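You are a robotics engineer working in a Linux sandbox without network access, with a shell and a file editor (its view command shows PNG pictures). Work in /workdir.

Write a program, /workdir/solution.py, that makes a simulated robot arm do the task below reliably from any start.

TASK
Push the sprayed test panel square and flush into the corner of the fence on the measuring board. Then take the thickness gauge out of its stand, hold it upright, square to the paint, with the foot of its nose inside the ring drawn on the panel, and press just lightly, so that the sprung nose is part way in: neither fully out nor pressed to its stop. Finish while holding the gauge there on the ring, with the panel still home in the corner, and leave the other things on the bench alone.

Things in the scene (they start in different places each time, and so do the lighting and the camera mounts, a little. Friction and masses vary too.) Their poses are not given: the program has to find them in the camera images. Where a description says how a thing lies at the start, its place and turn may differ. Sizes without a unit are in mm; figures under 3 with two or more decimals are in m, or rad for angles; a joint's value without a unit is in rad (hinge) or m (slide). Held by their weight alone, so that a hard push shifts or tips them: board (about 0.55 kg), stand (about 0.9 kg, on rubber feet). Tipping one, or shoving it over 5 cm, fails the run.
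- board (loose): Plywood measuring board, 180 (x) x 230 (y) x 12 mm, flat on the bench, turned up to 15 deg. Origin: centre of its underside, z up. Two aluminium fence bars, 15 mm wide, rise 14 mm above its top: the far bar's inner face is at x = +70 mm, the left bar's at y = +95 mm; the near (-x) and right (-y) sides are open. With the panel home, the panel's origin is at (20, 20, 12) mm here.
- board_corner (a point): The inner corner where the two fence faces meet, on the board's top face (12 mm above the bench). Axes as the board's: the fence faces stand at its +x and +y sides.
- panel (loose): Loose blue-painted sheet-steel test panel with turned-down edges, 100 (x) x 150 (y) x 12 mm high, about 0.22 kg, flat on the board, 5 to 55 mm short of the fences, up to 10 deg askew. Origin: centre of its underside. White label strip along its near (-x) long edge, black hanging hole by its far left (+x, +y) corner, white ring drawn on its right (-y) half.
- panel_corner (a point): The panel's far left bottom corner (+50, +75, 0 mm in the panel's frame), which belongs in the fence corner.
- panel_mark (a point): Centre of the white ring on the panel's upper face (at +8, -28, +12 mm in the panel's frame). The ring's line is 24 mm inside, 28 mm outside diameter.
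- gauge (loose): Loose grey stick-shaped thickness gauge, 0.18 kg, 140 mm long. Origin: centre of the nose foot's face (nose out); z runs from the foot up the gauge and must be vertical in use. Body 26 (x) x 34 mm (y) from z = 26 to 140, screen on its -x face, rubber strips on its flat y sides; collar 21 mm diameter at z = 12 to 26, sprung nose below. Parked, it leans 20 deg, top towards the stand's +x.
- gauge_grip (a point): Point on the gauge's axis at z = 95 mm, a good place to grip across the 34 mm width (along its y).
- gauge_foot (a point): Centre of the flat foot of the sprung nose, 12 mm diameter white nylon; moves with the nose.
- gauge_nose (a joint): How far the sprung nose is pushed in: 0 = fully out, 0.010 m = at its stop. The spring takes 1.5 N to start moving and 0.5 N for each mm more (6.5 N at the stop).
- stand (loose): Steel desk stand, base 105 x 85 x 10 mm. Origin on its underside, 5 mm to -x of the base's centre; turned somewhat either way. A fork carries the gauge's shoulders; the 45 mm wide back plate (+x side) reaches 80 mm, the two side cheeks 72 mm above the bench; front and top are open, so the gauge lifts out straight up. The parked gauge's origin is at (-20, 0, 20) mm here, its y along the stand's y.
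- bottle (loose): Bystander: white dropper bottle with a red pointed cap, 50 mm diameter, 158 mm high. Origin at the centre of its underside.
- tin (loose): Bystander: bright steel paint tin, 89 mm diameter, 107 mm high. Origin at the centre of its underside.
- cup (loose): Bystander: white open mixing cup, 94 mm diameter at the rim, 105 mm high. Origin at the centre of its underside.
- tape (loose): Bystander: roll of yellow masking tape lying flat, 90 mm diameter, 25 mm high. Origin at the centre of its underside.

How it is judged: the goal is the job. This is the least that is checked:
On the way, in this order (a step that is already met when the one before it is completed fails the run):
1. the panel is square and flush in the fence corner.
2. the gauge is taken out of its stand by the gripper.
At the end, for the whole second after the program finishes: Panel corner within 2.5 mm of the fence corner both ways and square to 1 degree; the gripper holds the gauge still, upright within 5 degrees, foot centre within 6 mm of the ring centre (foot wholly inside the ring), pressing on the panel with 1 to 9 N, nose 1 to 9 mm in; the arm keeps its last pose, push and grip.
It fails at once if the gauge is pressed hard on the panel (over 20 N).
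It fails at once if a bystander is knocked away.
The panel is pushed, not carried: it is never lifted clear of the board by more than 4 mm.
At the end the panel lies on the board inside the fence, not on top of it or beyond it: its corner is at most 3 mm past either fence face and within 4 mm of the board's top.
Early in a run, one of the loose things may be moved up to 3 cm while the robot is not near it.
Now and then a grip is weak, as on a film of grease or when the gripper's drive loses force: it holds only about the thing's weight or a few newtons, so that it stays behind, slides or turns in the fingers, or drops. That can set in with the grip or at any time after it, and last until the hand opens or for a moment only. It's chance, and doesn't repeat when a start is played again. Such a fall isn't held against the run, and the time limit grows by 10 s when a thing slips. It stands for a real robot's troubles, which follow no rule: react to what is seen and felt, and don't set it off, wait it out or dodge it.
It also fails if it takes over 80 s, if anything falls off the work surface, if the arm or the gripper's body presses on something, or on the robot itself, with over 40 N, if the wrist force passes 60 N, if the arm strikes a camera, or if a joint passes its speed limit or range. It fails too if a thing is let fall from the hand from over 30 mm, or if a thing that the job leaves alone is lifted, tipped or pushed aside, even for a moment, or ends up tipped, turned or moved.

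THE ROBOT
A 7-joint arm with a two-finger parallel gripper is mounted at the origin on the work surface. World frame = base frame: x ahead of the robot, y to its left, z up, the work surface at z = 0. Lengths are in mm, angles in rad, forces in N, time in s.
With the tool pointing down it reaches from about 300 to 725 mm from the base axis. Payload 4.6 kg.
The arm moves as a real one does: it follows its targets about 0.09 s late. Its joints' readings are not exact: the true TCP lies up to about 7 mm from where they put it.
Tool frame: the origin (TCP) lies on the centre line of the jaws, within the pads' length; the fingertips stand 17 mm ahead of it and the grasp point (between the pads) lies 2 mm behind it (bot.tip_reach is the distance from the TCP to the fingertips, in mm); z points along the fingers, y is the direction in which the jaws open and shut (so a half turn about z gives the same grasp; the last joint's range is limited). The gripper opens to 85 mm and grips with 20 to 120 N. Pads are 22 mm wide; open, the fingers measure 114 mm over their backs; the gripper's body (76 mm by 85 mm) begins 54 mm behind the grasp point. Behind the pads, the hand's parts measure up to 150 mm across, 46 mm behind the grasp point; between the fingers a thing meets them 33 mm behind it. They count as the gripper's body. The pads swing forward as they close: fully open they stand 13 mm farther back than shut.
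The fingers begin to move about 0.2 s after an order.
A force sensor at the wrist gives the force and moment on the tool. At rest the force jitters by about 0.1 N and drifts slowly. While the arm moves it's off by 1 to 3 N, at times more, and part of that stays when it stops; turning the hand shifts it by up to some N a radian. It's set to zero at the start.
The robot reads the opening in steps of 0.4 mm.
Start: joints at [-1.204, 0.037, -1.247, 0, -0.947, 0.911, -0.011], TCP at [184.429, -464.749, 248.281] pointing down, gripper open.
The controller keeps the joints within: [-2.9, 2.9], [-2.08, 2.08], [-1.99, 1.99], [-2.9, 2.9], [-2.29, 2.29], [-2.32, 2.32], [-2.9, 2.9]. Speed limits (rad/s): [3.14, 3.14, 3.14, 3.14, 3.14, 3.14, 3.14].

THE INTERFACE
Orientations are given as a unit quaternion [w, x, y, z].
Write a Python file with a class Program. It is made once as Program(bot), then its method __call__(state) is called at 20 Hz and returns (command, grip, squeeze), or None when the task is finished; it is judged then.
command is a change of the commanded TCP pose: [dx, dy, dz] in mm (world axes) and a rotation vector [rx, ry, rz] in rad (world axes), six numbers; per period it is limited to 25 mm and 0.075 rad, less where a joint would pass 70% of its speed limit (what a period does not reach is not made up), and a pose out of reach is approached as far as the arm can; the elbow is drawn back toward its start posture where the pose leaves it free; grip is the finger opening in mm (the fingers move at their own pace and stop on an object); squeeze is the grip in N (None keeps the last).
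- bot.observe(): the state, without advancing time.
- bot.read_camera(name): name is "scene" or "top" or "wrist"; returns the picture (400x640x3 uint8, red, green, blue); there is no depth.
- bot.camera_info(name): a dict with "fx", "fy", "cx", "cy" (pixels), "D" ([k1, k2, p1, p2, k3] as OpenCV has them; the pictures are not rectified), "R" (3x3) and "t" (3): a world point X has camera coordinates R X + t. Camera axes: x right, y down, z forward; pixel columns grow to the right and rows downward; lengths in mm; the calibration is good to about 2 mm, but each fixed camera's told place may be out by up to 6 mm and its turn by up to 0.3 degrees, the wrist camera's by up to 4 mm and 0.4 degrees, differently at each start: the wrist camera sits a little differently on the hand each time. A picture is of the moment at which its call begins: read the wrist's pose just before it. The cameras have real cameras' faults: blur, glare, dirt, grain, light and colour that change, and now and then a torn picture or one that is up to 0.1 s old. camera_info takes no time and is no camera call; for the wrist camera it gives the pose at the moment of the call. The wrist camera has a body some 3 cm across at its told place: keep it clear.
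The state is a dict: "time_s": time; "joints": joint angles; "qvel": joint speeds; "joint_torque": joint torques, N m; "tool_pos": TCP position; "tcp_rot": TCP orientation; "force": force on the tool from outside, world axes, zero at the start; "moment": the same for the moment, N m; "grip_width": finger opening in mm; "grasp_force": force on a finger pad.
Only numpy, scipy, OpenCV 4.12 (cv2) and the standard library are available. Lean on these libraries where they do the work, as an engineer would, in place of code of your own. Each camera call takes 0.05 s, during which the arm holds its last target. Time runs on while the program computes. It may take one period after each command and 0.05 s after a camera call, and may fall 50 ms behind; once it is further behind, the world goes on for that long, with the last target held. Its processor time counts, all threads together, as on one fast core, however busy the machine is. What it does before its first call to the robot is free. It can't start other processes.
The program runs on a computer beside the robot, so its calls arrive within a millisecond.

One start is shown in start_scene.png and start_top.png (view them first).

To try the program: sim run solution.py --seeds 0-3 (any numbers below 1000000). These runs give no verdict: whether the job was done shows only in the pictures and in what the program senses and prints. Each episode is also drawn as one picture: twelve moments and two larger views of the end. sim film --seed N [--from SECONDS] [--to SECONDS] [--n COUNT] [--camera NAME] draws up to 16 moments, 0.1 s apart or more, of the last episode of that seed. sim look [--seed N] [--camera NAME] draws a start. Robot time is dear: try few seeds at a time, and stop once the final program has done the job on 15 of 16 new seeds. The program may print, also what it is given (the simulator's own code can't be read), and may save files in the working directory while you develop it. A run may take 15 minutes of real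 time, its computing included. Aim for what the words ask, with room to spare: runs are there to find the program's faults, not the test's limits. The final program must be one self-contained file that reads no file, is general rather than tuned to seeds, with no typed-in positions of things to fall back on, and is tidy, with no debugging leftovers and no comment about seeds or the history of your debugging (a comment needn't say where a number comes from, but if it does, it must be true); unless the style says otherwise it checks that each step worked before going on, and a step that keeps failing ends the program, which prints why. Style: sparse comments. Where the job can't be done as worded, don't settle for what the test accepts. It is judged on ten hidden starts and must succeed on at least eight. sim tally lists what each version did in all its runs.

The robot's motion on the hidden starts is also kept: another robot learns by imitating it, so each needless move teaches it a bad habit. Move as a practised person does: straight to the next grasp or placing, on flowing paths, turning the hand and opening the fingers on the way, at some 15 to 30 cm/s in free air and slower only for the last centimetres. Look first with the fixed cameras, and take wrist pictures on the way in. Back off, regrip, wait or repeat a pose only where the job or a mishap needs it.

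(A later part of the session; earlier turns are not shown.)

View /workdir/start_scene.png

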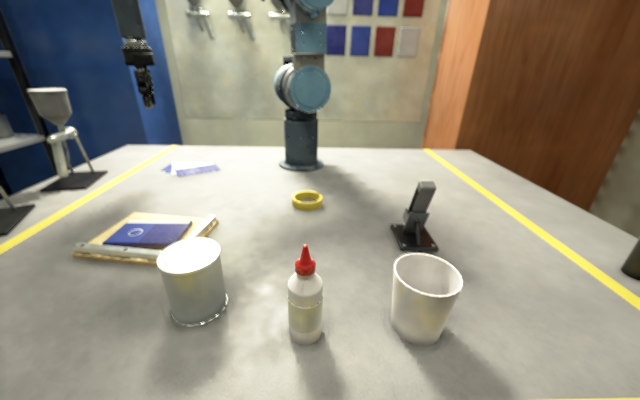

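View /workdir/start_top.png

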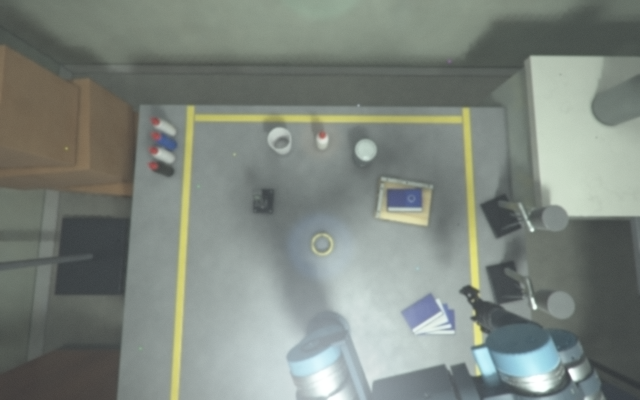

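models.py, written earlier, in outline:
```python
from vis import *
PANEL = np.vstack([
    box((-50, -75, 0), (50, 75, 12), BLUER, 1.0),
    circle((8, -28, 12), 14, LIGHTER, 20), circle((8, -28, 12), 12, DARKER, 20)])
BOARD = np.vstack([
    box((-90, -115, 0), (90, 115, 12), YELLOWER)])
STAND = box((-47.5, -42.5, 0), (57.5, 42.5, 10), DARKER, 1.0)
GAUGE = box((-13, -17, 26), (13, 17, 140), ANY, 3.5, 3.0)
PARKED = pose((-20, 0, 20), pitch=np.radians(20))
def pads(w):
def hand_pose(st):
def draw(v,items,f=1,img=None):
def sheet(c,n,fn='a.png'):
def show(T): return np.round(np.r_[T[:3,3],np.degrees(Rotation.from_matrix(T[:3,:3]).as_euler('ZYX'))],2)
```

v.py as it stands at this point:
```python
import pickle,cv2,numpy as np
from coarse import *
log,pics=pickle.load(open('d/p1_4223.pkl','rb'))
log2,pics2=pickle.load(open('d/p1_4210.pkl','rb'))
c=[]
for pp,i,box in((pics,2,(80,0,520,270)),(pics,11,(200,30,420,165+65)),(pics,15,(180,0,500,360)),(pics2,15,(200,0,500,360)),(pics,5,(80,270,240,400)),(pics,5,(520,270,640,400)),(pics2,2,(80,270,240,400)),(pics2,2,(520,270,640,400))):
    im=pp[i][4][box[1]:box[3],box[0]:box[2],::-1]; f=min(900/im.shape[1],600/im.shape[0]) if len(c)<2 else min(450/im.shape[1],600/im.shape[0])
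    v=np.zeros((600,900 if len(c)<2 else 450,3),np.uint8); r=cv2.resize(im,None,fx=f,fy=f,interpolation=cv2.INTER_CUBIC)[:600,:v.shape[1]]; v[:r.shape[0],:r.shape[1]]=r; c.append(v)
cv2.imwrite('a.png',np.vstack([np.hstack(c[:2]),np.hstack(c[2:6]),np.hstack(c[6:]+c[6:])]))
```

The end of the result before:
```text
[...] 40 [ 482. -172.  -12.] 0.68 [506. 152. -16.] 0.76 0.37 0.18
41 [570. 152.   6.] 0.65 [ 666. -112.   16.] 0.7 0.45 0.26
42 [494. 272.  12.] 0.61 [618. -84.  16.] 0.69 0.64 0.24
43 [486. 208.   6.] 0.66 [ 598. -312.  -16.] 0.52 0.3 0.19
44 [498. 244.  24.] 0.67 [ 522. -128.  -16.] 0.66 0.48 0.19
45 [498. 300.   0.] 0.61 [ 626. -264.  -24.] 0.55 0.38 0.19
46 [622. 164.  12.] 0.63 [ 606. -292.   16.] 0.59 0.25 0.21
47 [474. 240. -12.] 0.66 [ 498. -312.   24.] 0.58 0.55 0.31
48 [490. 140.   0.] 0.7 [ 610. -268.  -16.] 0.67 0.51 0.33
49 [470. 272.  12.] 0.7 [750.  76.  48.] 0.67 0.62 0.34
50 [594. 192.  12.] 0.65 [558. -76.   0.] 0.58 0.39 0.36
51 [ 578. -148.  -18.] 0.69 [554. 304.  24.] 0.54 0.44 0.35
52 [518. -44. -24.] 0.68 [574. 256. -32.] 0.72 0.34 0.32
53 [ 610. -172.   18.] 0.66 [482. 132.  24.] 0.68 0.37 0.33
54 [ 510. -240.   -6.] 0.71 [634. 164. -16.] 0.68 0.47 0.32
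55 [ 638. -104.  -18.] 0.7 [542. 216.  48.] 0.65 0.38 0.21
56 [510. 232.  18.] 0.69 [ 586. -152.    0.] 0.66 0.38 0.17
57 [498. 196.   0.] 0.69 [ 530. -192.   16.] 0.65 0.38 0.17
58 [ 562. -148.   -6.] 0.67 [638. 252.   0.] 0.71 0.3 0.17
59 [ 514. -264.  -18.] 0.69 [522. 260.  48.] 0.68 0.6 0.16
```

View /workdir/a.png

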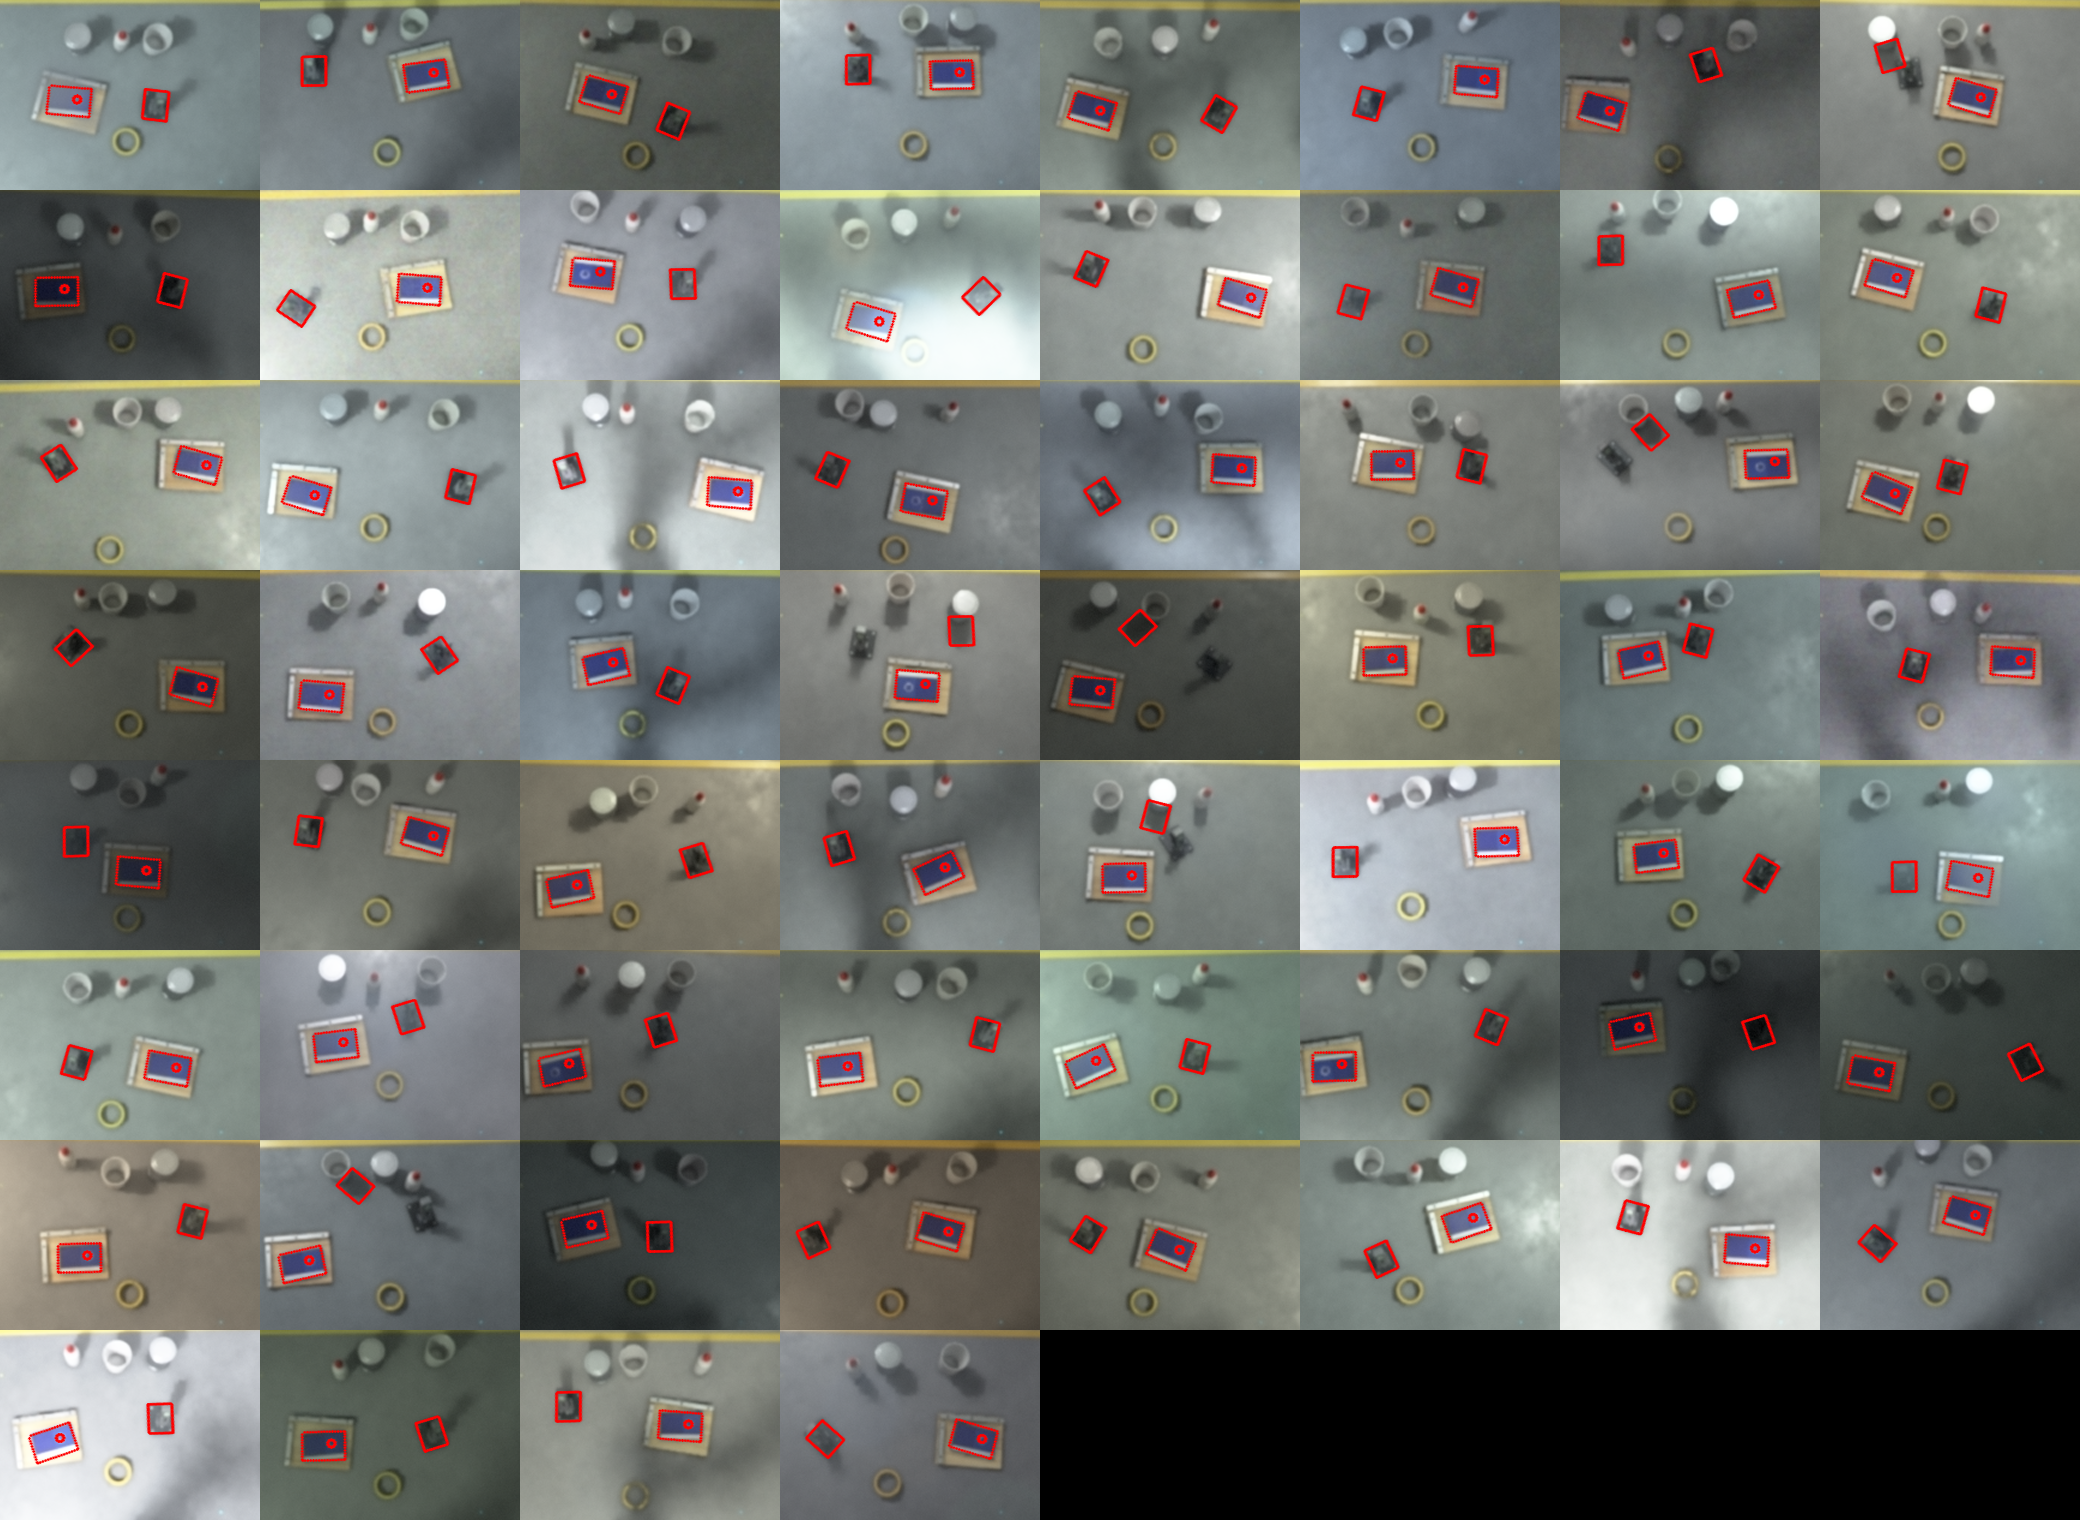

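```bash
cd /workdir; cat base.py > p2.py; cat >> p2.py <<'E'
class Program(Base):
    name='p2'
    def run(s):
        for n in ('top','scene','wrist','top','scene','wrist'): s.snap(n,n)
        yield
E
sim run p2.py --seeds 7,22,27,28,36,49,9,55,59,11,39,46 | grep -c ran; ls d
cat > t2.py <<'E'
from models import *
import pickle,time
c=[];pl=[]
for f in ('d/p1_4223.pkl','d/p1_4210.pkl'):
    log,pics=pickle.load(open(f,'rb'))
    v=View(pics[0][4],pics[0][3])
    P,sp=v.find(PANEL[::2],[pose((550,0,12),a) for a in np.radians(np.arange(-24,25,6))],(200,400),24,4)
    v.hide(apply(P,corners((-80,-105,0),(80,105,12))))
    S,ss=v.find(STAND,[pose((550,0,0),a) for a in np.radians(np.arange(-56,57,8))],(200,400),10,4)
    print(show(P),show(S))
    ds=[]
    for i in (2,3,4,5,11,12,13,14,15):
        _,_,st,ci,im=pics[i]; v=View(im,ci); H=hand_pose(st)
        F,q,n=v.fit(pads(st['grip_width']),H,[3,3,3,1e-4,1e-4,1e-4],(24,12,5,3)); ds.append(between(H,F)[:3,3]); print('pad',ds[-1],q,n)
    c.append(draw(v,[(pads(85.47),F)]))
    d=np.median(ds,0)
    for i in (2,3,4,5):
        _,_,st,ci,im=pics[i]; H=hand_pose(st); t=time.time(); v=View(im,ci,-H[:3,:3]@d); t1=time.time()
        if i==2:
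            P,sp=v.find(PANEL,[P@pose(yaw=a) for a in np.radians([-8,-4,0,4,8])],(40,40),24,2)
            B,sb=v.find(BOARD,[P@pose((10,10,-12),yaw=a) for a in np.radians(np.arange(-12,13,3))],(40,40),12,2); print(sp,sb)
        t2=time.time()
        P,q,n=v.fit(PANEL,P,[20,20,10,.01,.01,.2]); B,qb,nb=v.fit(BOARD,B,[20,20,10,.01,.01,.2])
        print(i,show(P),round(q,2),n,show(B),round(qb,2),nb,show(between(B,P)),np.round([t1-t,t2-t1,time.time()-t2],3)*1000)
        if i in(2,3): c.append(draw(v,[(PANEL,P),(BOARD,B)]))
        if i==2 and len(pl)<3: pl+= [plan(v,P,60,85,12,.25),plan(v,B@pose((-30,70,0)),60,85,26,.25)]
    for i in (11,12,13,14,15):
        _,_,st,ci,im=pics[i]; H=hand_pose(st); v=View(im,ci,-H[:3,:3]@d)
        if i==11: S,sp=v.find(STAND,[S@pose(yaw=a) for a in np.radians([-8,-4,0,4,8])],(40,40),10,2); print(sp)
        S,q,n=v.fit(STAND,S,[20,20,10,.01,.01,.2]); G,qg,ng=v.fit(GAUGE,S@PARKED,[2,2,2,.005,.005,.02])
        print(i,show(S),round(q,2),n,show(between(S,G)),round(qg,2),ng)
        if i in(11,13,15): c.append(draw(v,[(STAND,S),(GAUGE,G)]))
        if i==11: pl.append(plan(v,S,60,85,10.5,.25))
sheet(c,3); sheet(pl,2,'b.png')
E
python3 t2.py
```

View /workdir/a.png

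View /workdir/b.png

```text
12
p1_4210.pkl
p1_4223.pkl
p2_3019.pkl
p2_3440.pkl
p2_3471.pkl
p2_3670.pkl
p2_4294.pkl
p2_4867.pkl
p2_5107.pkl
p2_5447.pkl
p2_5529.pkl
p2_6001.pkl
p2_648.pkl
p2_718.pkl
s_0_870.pkl
s_1_869.pkl
[ 630. -176.   12.    0.    0.    0.] [638. 160.   0.   0.   0.   0.]
pad [-2.1   0.57 -1.15] 0.9 36
pad [-2.1   0.5  -1.29] 0.9 36
pad [-2.05  0.44 -1.58] 0.875 35
pad [-1.7   0.36 -2.01] 0.775 31
pad [-2.19  0.59 -1.02] 0.85 34
pad [-2.13  0.55 -1.17] 0.85 34
pad [-2.09  0.49 -1.36] 0.85 34
pad [-2.07  0.57 -1.18] 0.925 37
pad [-2.02  0.52 -1.37] 0.875 35
0.8287476 0.5700182
2 [ 635.19 -176.06   12.84    1.13   -0.08    0.05] 0.99 142 [ 652.8  -161.22    2.24    2.38   -0.17    0.09] 0.91 93 [-18.18 -14.09  10.68  -1.25   0.09  -0.05] [ 5. 42.  9.]
3 [ 633.96 -175.69   12.94    1.05   -0.08    0.1 ] 1.0 112 [ 651.43 -160.52    2.88    2.32   -0.26    0.15] 0.92 83 [-18.02 -14.42  10.18  -1.26   0.18  -0.06] [3. 0. 9.]
4 [ 633.52 -175.68   13.25    1.     -0.14    0.16] 0.99 109 [ 651.19 -160.38    2.89    2.26   -0.29    0.18] 1.0 66 [-18.21 -14.56  10.5   -1.26   0.15  -0.02] [4. 0. 9.]
5 [ 633.1  -175.8    13.38    1.01   -0.32    0.1 ] 0.83 74 [ 651.12 -160.27    2.88    2.25   -0.28    0.16] 0.71 17 [-18.56 -14.78  10.64  -1.24  -0.05  -0.07] [3. 0. 8.]
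0.6764353
11 [649.41 167.31   0.92 -10.95  -0.08  -0.  ] 0.98 78 [-20.57  -0.8   19.77   0.22  19.93   0.18] 0.69 70
12 [648.93 167.     0.35 -10.9   -0.19   0.04] 0.98 78 [-20.29  -0.75  18.85   0.13  19.9   -0.38] 0.47 48
13 [648.28 166.59   0.78 -10.9   -0.32  -0.02] 0.8 64 [-20.89  -0.32  20.47  -0.02  19.95   0.01] 0.5 15
14 [646.62 166.51  -2.01 -11.09  -0.54  -0.03] 0.8 64 [-19.95  -0.46  19.97   0.36  20.02   0.61] 0.8 82
15 [646.94 166.25  -1.   -11.06  -0.47  -0.07] 0.88 70 [-20.7   -0.62  19.9    0.18  20.24   0.38] 0.61 62
[518. 240.  12. -18.   0.   0.] [ 510. -208.    0.  -24.    0.    0.]
pad [-1.29  0.55  3.72] 0.75 30
pad [-1.43  0.35  3.22] 0.825 33
pad [-1.02  0.34  2.99] 0.75 30
pad [-0.97  0.28  2.49] 0.8 32
pad [-1.58  0.57  3.78] 0.825 33
pad [-1.56  0.55  3.58] 0.85 34
pad [-1.55  0.51  3.45] 0.85 34
pad [-1.11  0.54  3.76] 0.8 32
pad [-1.58  0.57  3.69] 0.85 34
0.8353091 0.5840147
2 [530.37 248.09  12.71 -12.99  -0.2    0.19] 0.99 139 [539.08 246.54   2.92 -11.62  -0.14   0.2 ] 0.97 102 [-8.82 -0.2   9.81 -1.37 -0.07 -0.02] [ 4. 49.  9.]
3 [529.72 248.38  12.87 -13.07  -0.22   0.36] 0.99 110 [537.97 246.65   2.47 -11.78  -0.22   0.59] 0.94 91 [-8.39  0.12 10.43 -1.28 -0.01 -0.24] [ 3.  0. 10.]
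4 [529.27 247.92  13.3  -13.15  -0.22   0.64] 0.97 106 [537.55 246.11   2.44 -11.78  -0.25   0.58] 0.99 69 [-8.43  0.2  10.9  -1.37  0.01  0.05] [ 9.  0. 17.]
5 [528.76 247.47  13.64 -13.2   -0.21   0.62] 0.88 79 [537.08 245.66   2.59 -11.95  -0.27   0.6 ] 0.53 10 [-8.46  0.17 11.08 -1.25  0.04  0.01] [ 8.  0. 16.]
0.7980868
11 [ 520.24 -212.72    2.47  -28.1    -0.     -0.03] 0.81 65 [-20.57  -0.44  19.83   0.09  19.88   0.  ] 0.7 71
12 [ 519.67 -212.61    1.8   -28.15   -0.02   -0.07] 0.86 69 [-20.49  -0.49  19.58  -0.04  19.87   0.01] 0.67 68
13 [ 518.86 -212.59    0.32  -28.07   -0.22   -0.08] 0.72 58 [-19.98  -1.14  18.54  -0.09  19.96  -0.04] 0.63 64
14 [ 524.61 -213.54    7.58  -28.15   -0.26   -0.09] 0.66 38 [-21.46  -1.75  17.48   0.78  20.07   0.15] 0.65 66
15 [ 523.64 -213.18    5.89  -28.12   -0.31   -0.08] 0.67 39 [-21.33  -1.76  17.26   0.85  19.99   0.16] 0.6 61
```

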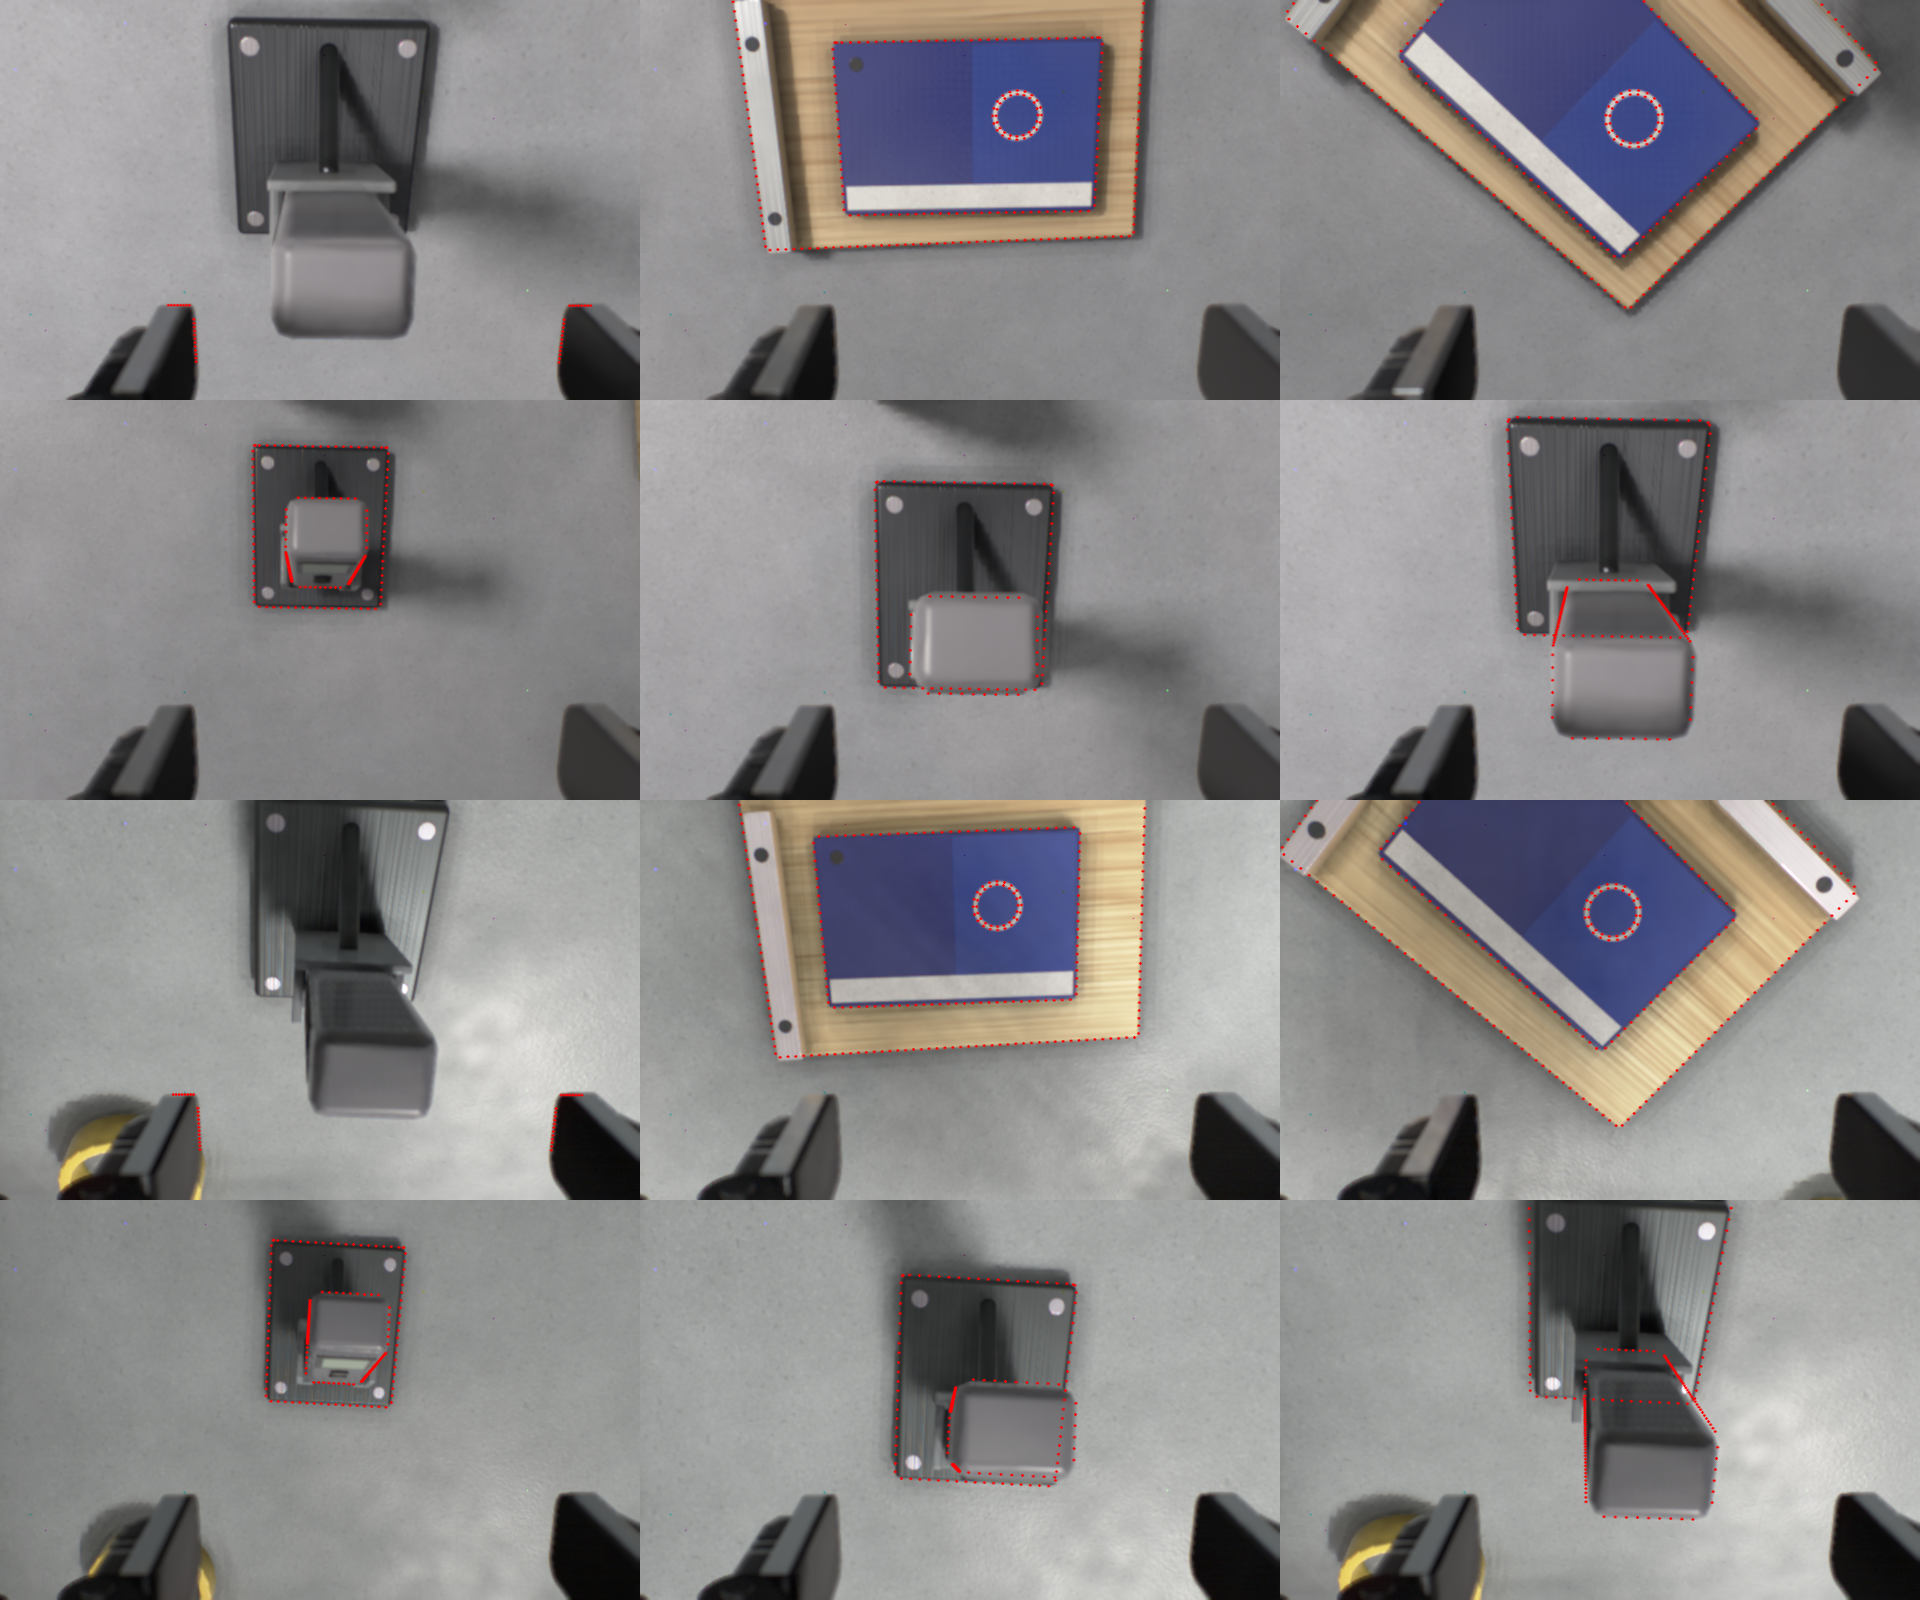

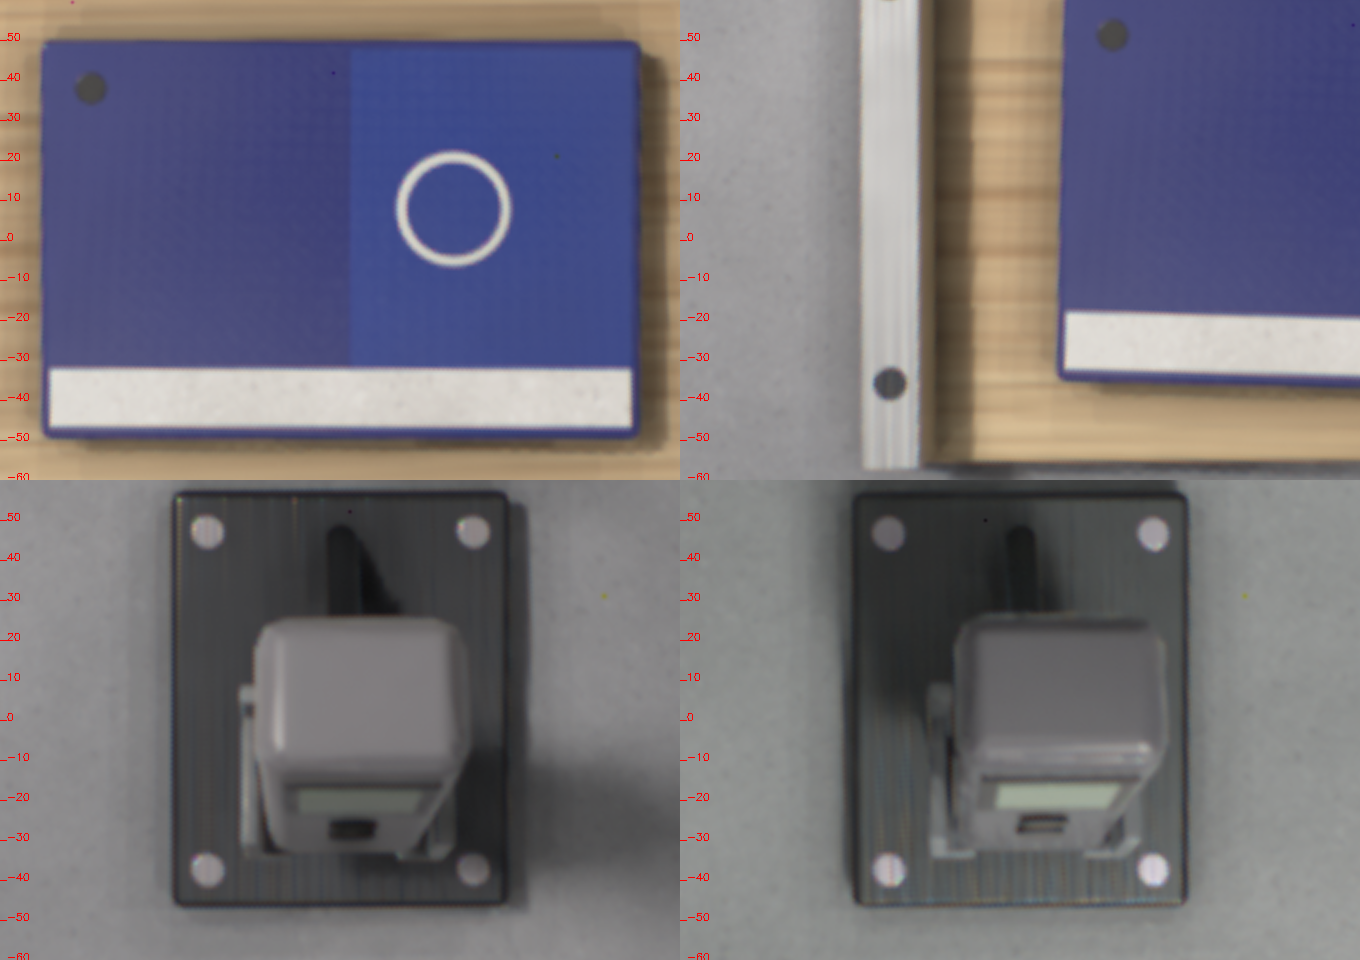

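```bash
cd /workdir; cat > t3.py <<'E'
from models import *
import pickle,time,glob
pl=[]
for f in ('d/p1_4223.pkl','d/p1_4210.pkl'):
    log,pics=pickle.load(open(f,'rb'))
    P,B={'d/p1_4223.pkl':(pose((635,-176,13),.02),pose((653,-161,1),.04)),'d/p1_4210.pkl':(pose((530,248,13),-.227),pose((539,246.5,1),-.203))}[f]
    d={'d/p1_4223.pkl':[-2.1,.55,-1.2],'d/p1_4210.pkl':[-1.5,.55,3.6]}[f]
    BB=np.vstack([line((-90,-112,12),(-90,90,12),-EX,YELLOWER),line((-87,-115,12),(65,-115,12),-EY,YELLOWER)])
    for i in (2,3):
        _,_,st,ci,im=pics[i]; H=hand_pose(st); v=View(im,ci,-H[:3,:3]@d)
        P,q,n=v.fit(PANEL,P,[20,20,10,.01,.01,.2]); r=between(P,B); B=P@pose((*r[:2,3],-12),heading(r))
        B,q,n=v.fit(BB,B,[20,20,.01,1e-5,1e-5,.2]); print(show(between(B,P)))
        im=plan(v,B,100,120,26,.25)
        for a in(95,110): cv2.line(im,((120-a)*4,0),((120-a)*4,800),(0,0,255))
        for a in(70,85): cv2.line(im,(0,(100-a)*4),(960,(100-a)*4),(0,0,255))
        pl.append(im)
sheet(pl,2,'b.png')
E
python3 t3.py
```

View /workdir/b.png

```text
[-17.77 -13.7   12.    -1.22   0.    -0.  ]
[-17.56 -13.78  12.    -1.26   0.    -0.  ]
[-8.04  0.48 12.   -1.39  0.   -0.  ]
[-7.87  0.55 12.   -1.36  0.   -0.  ]
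```

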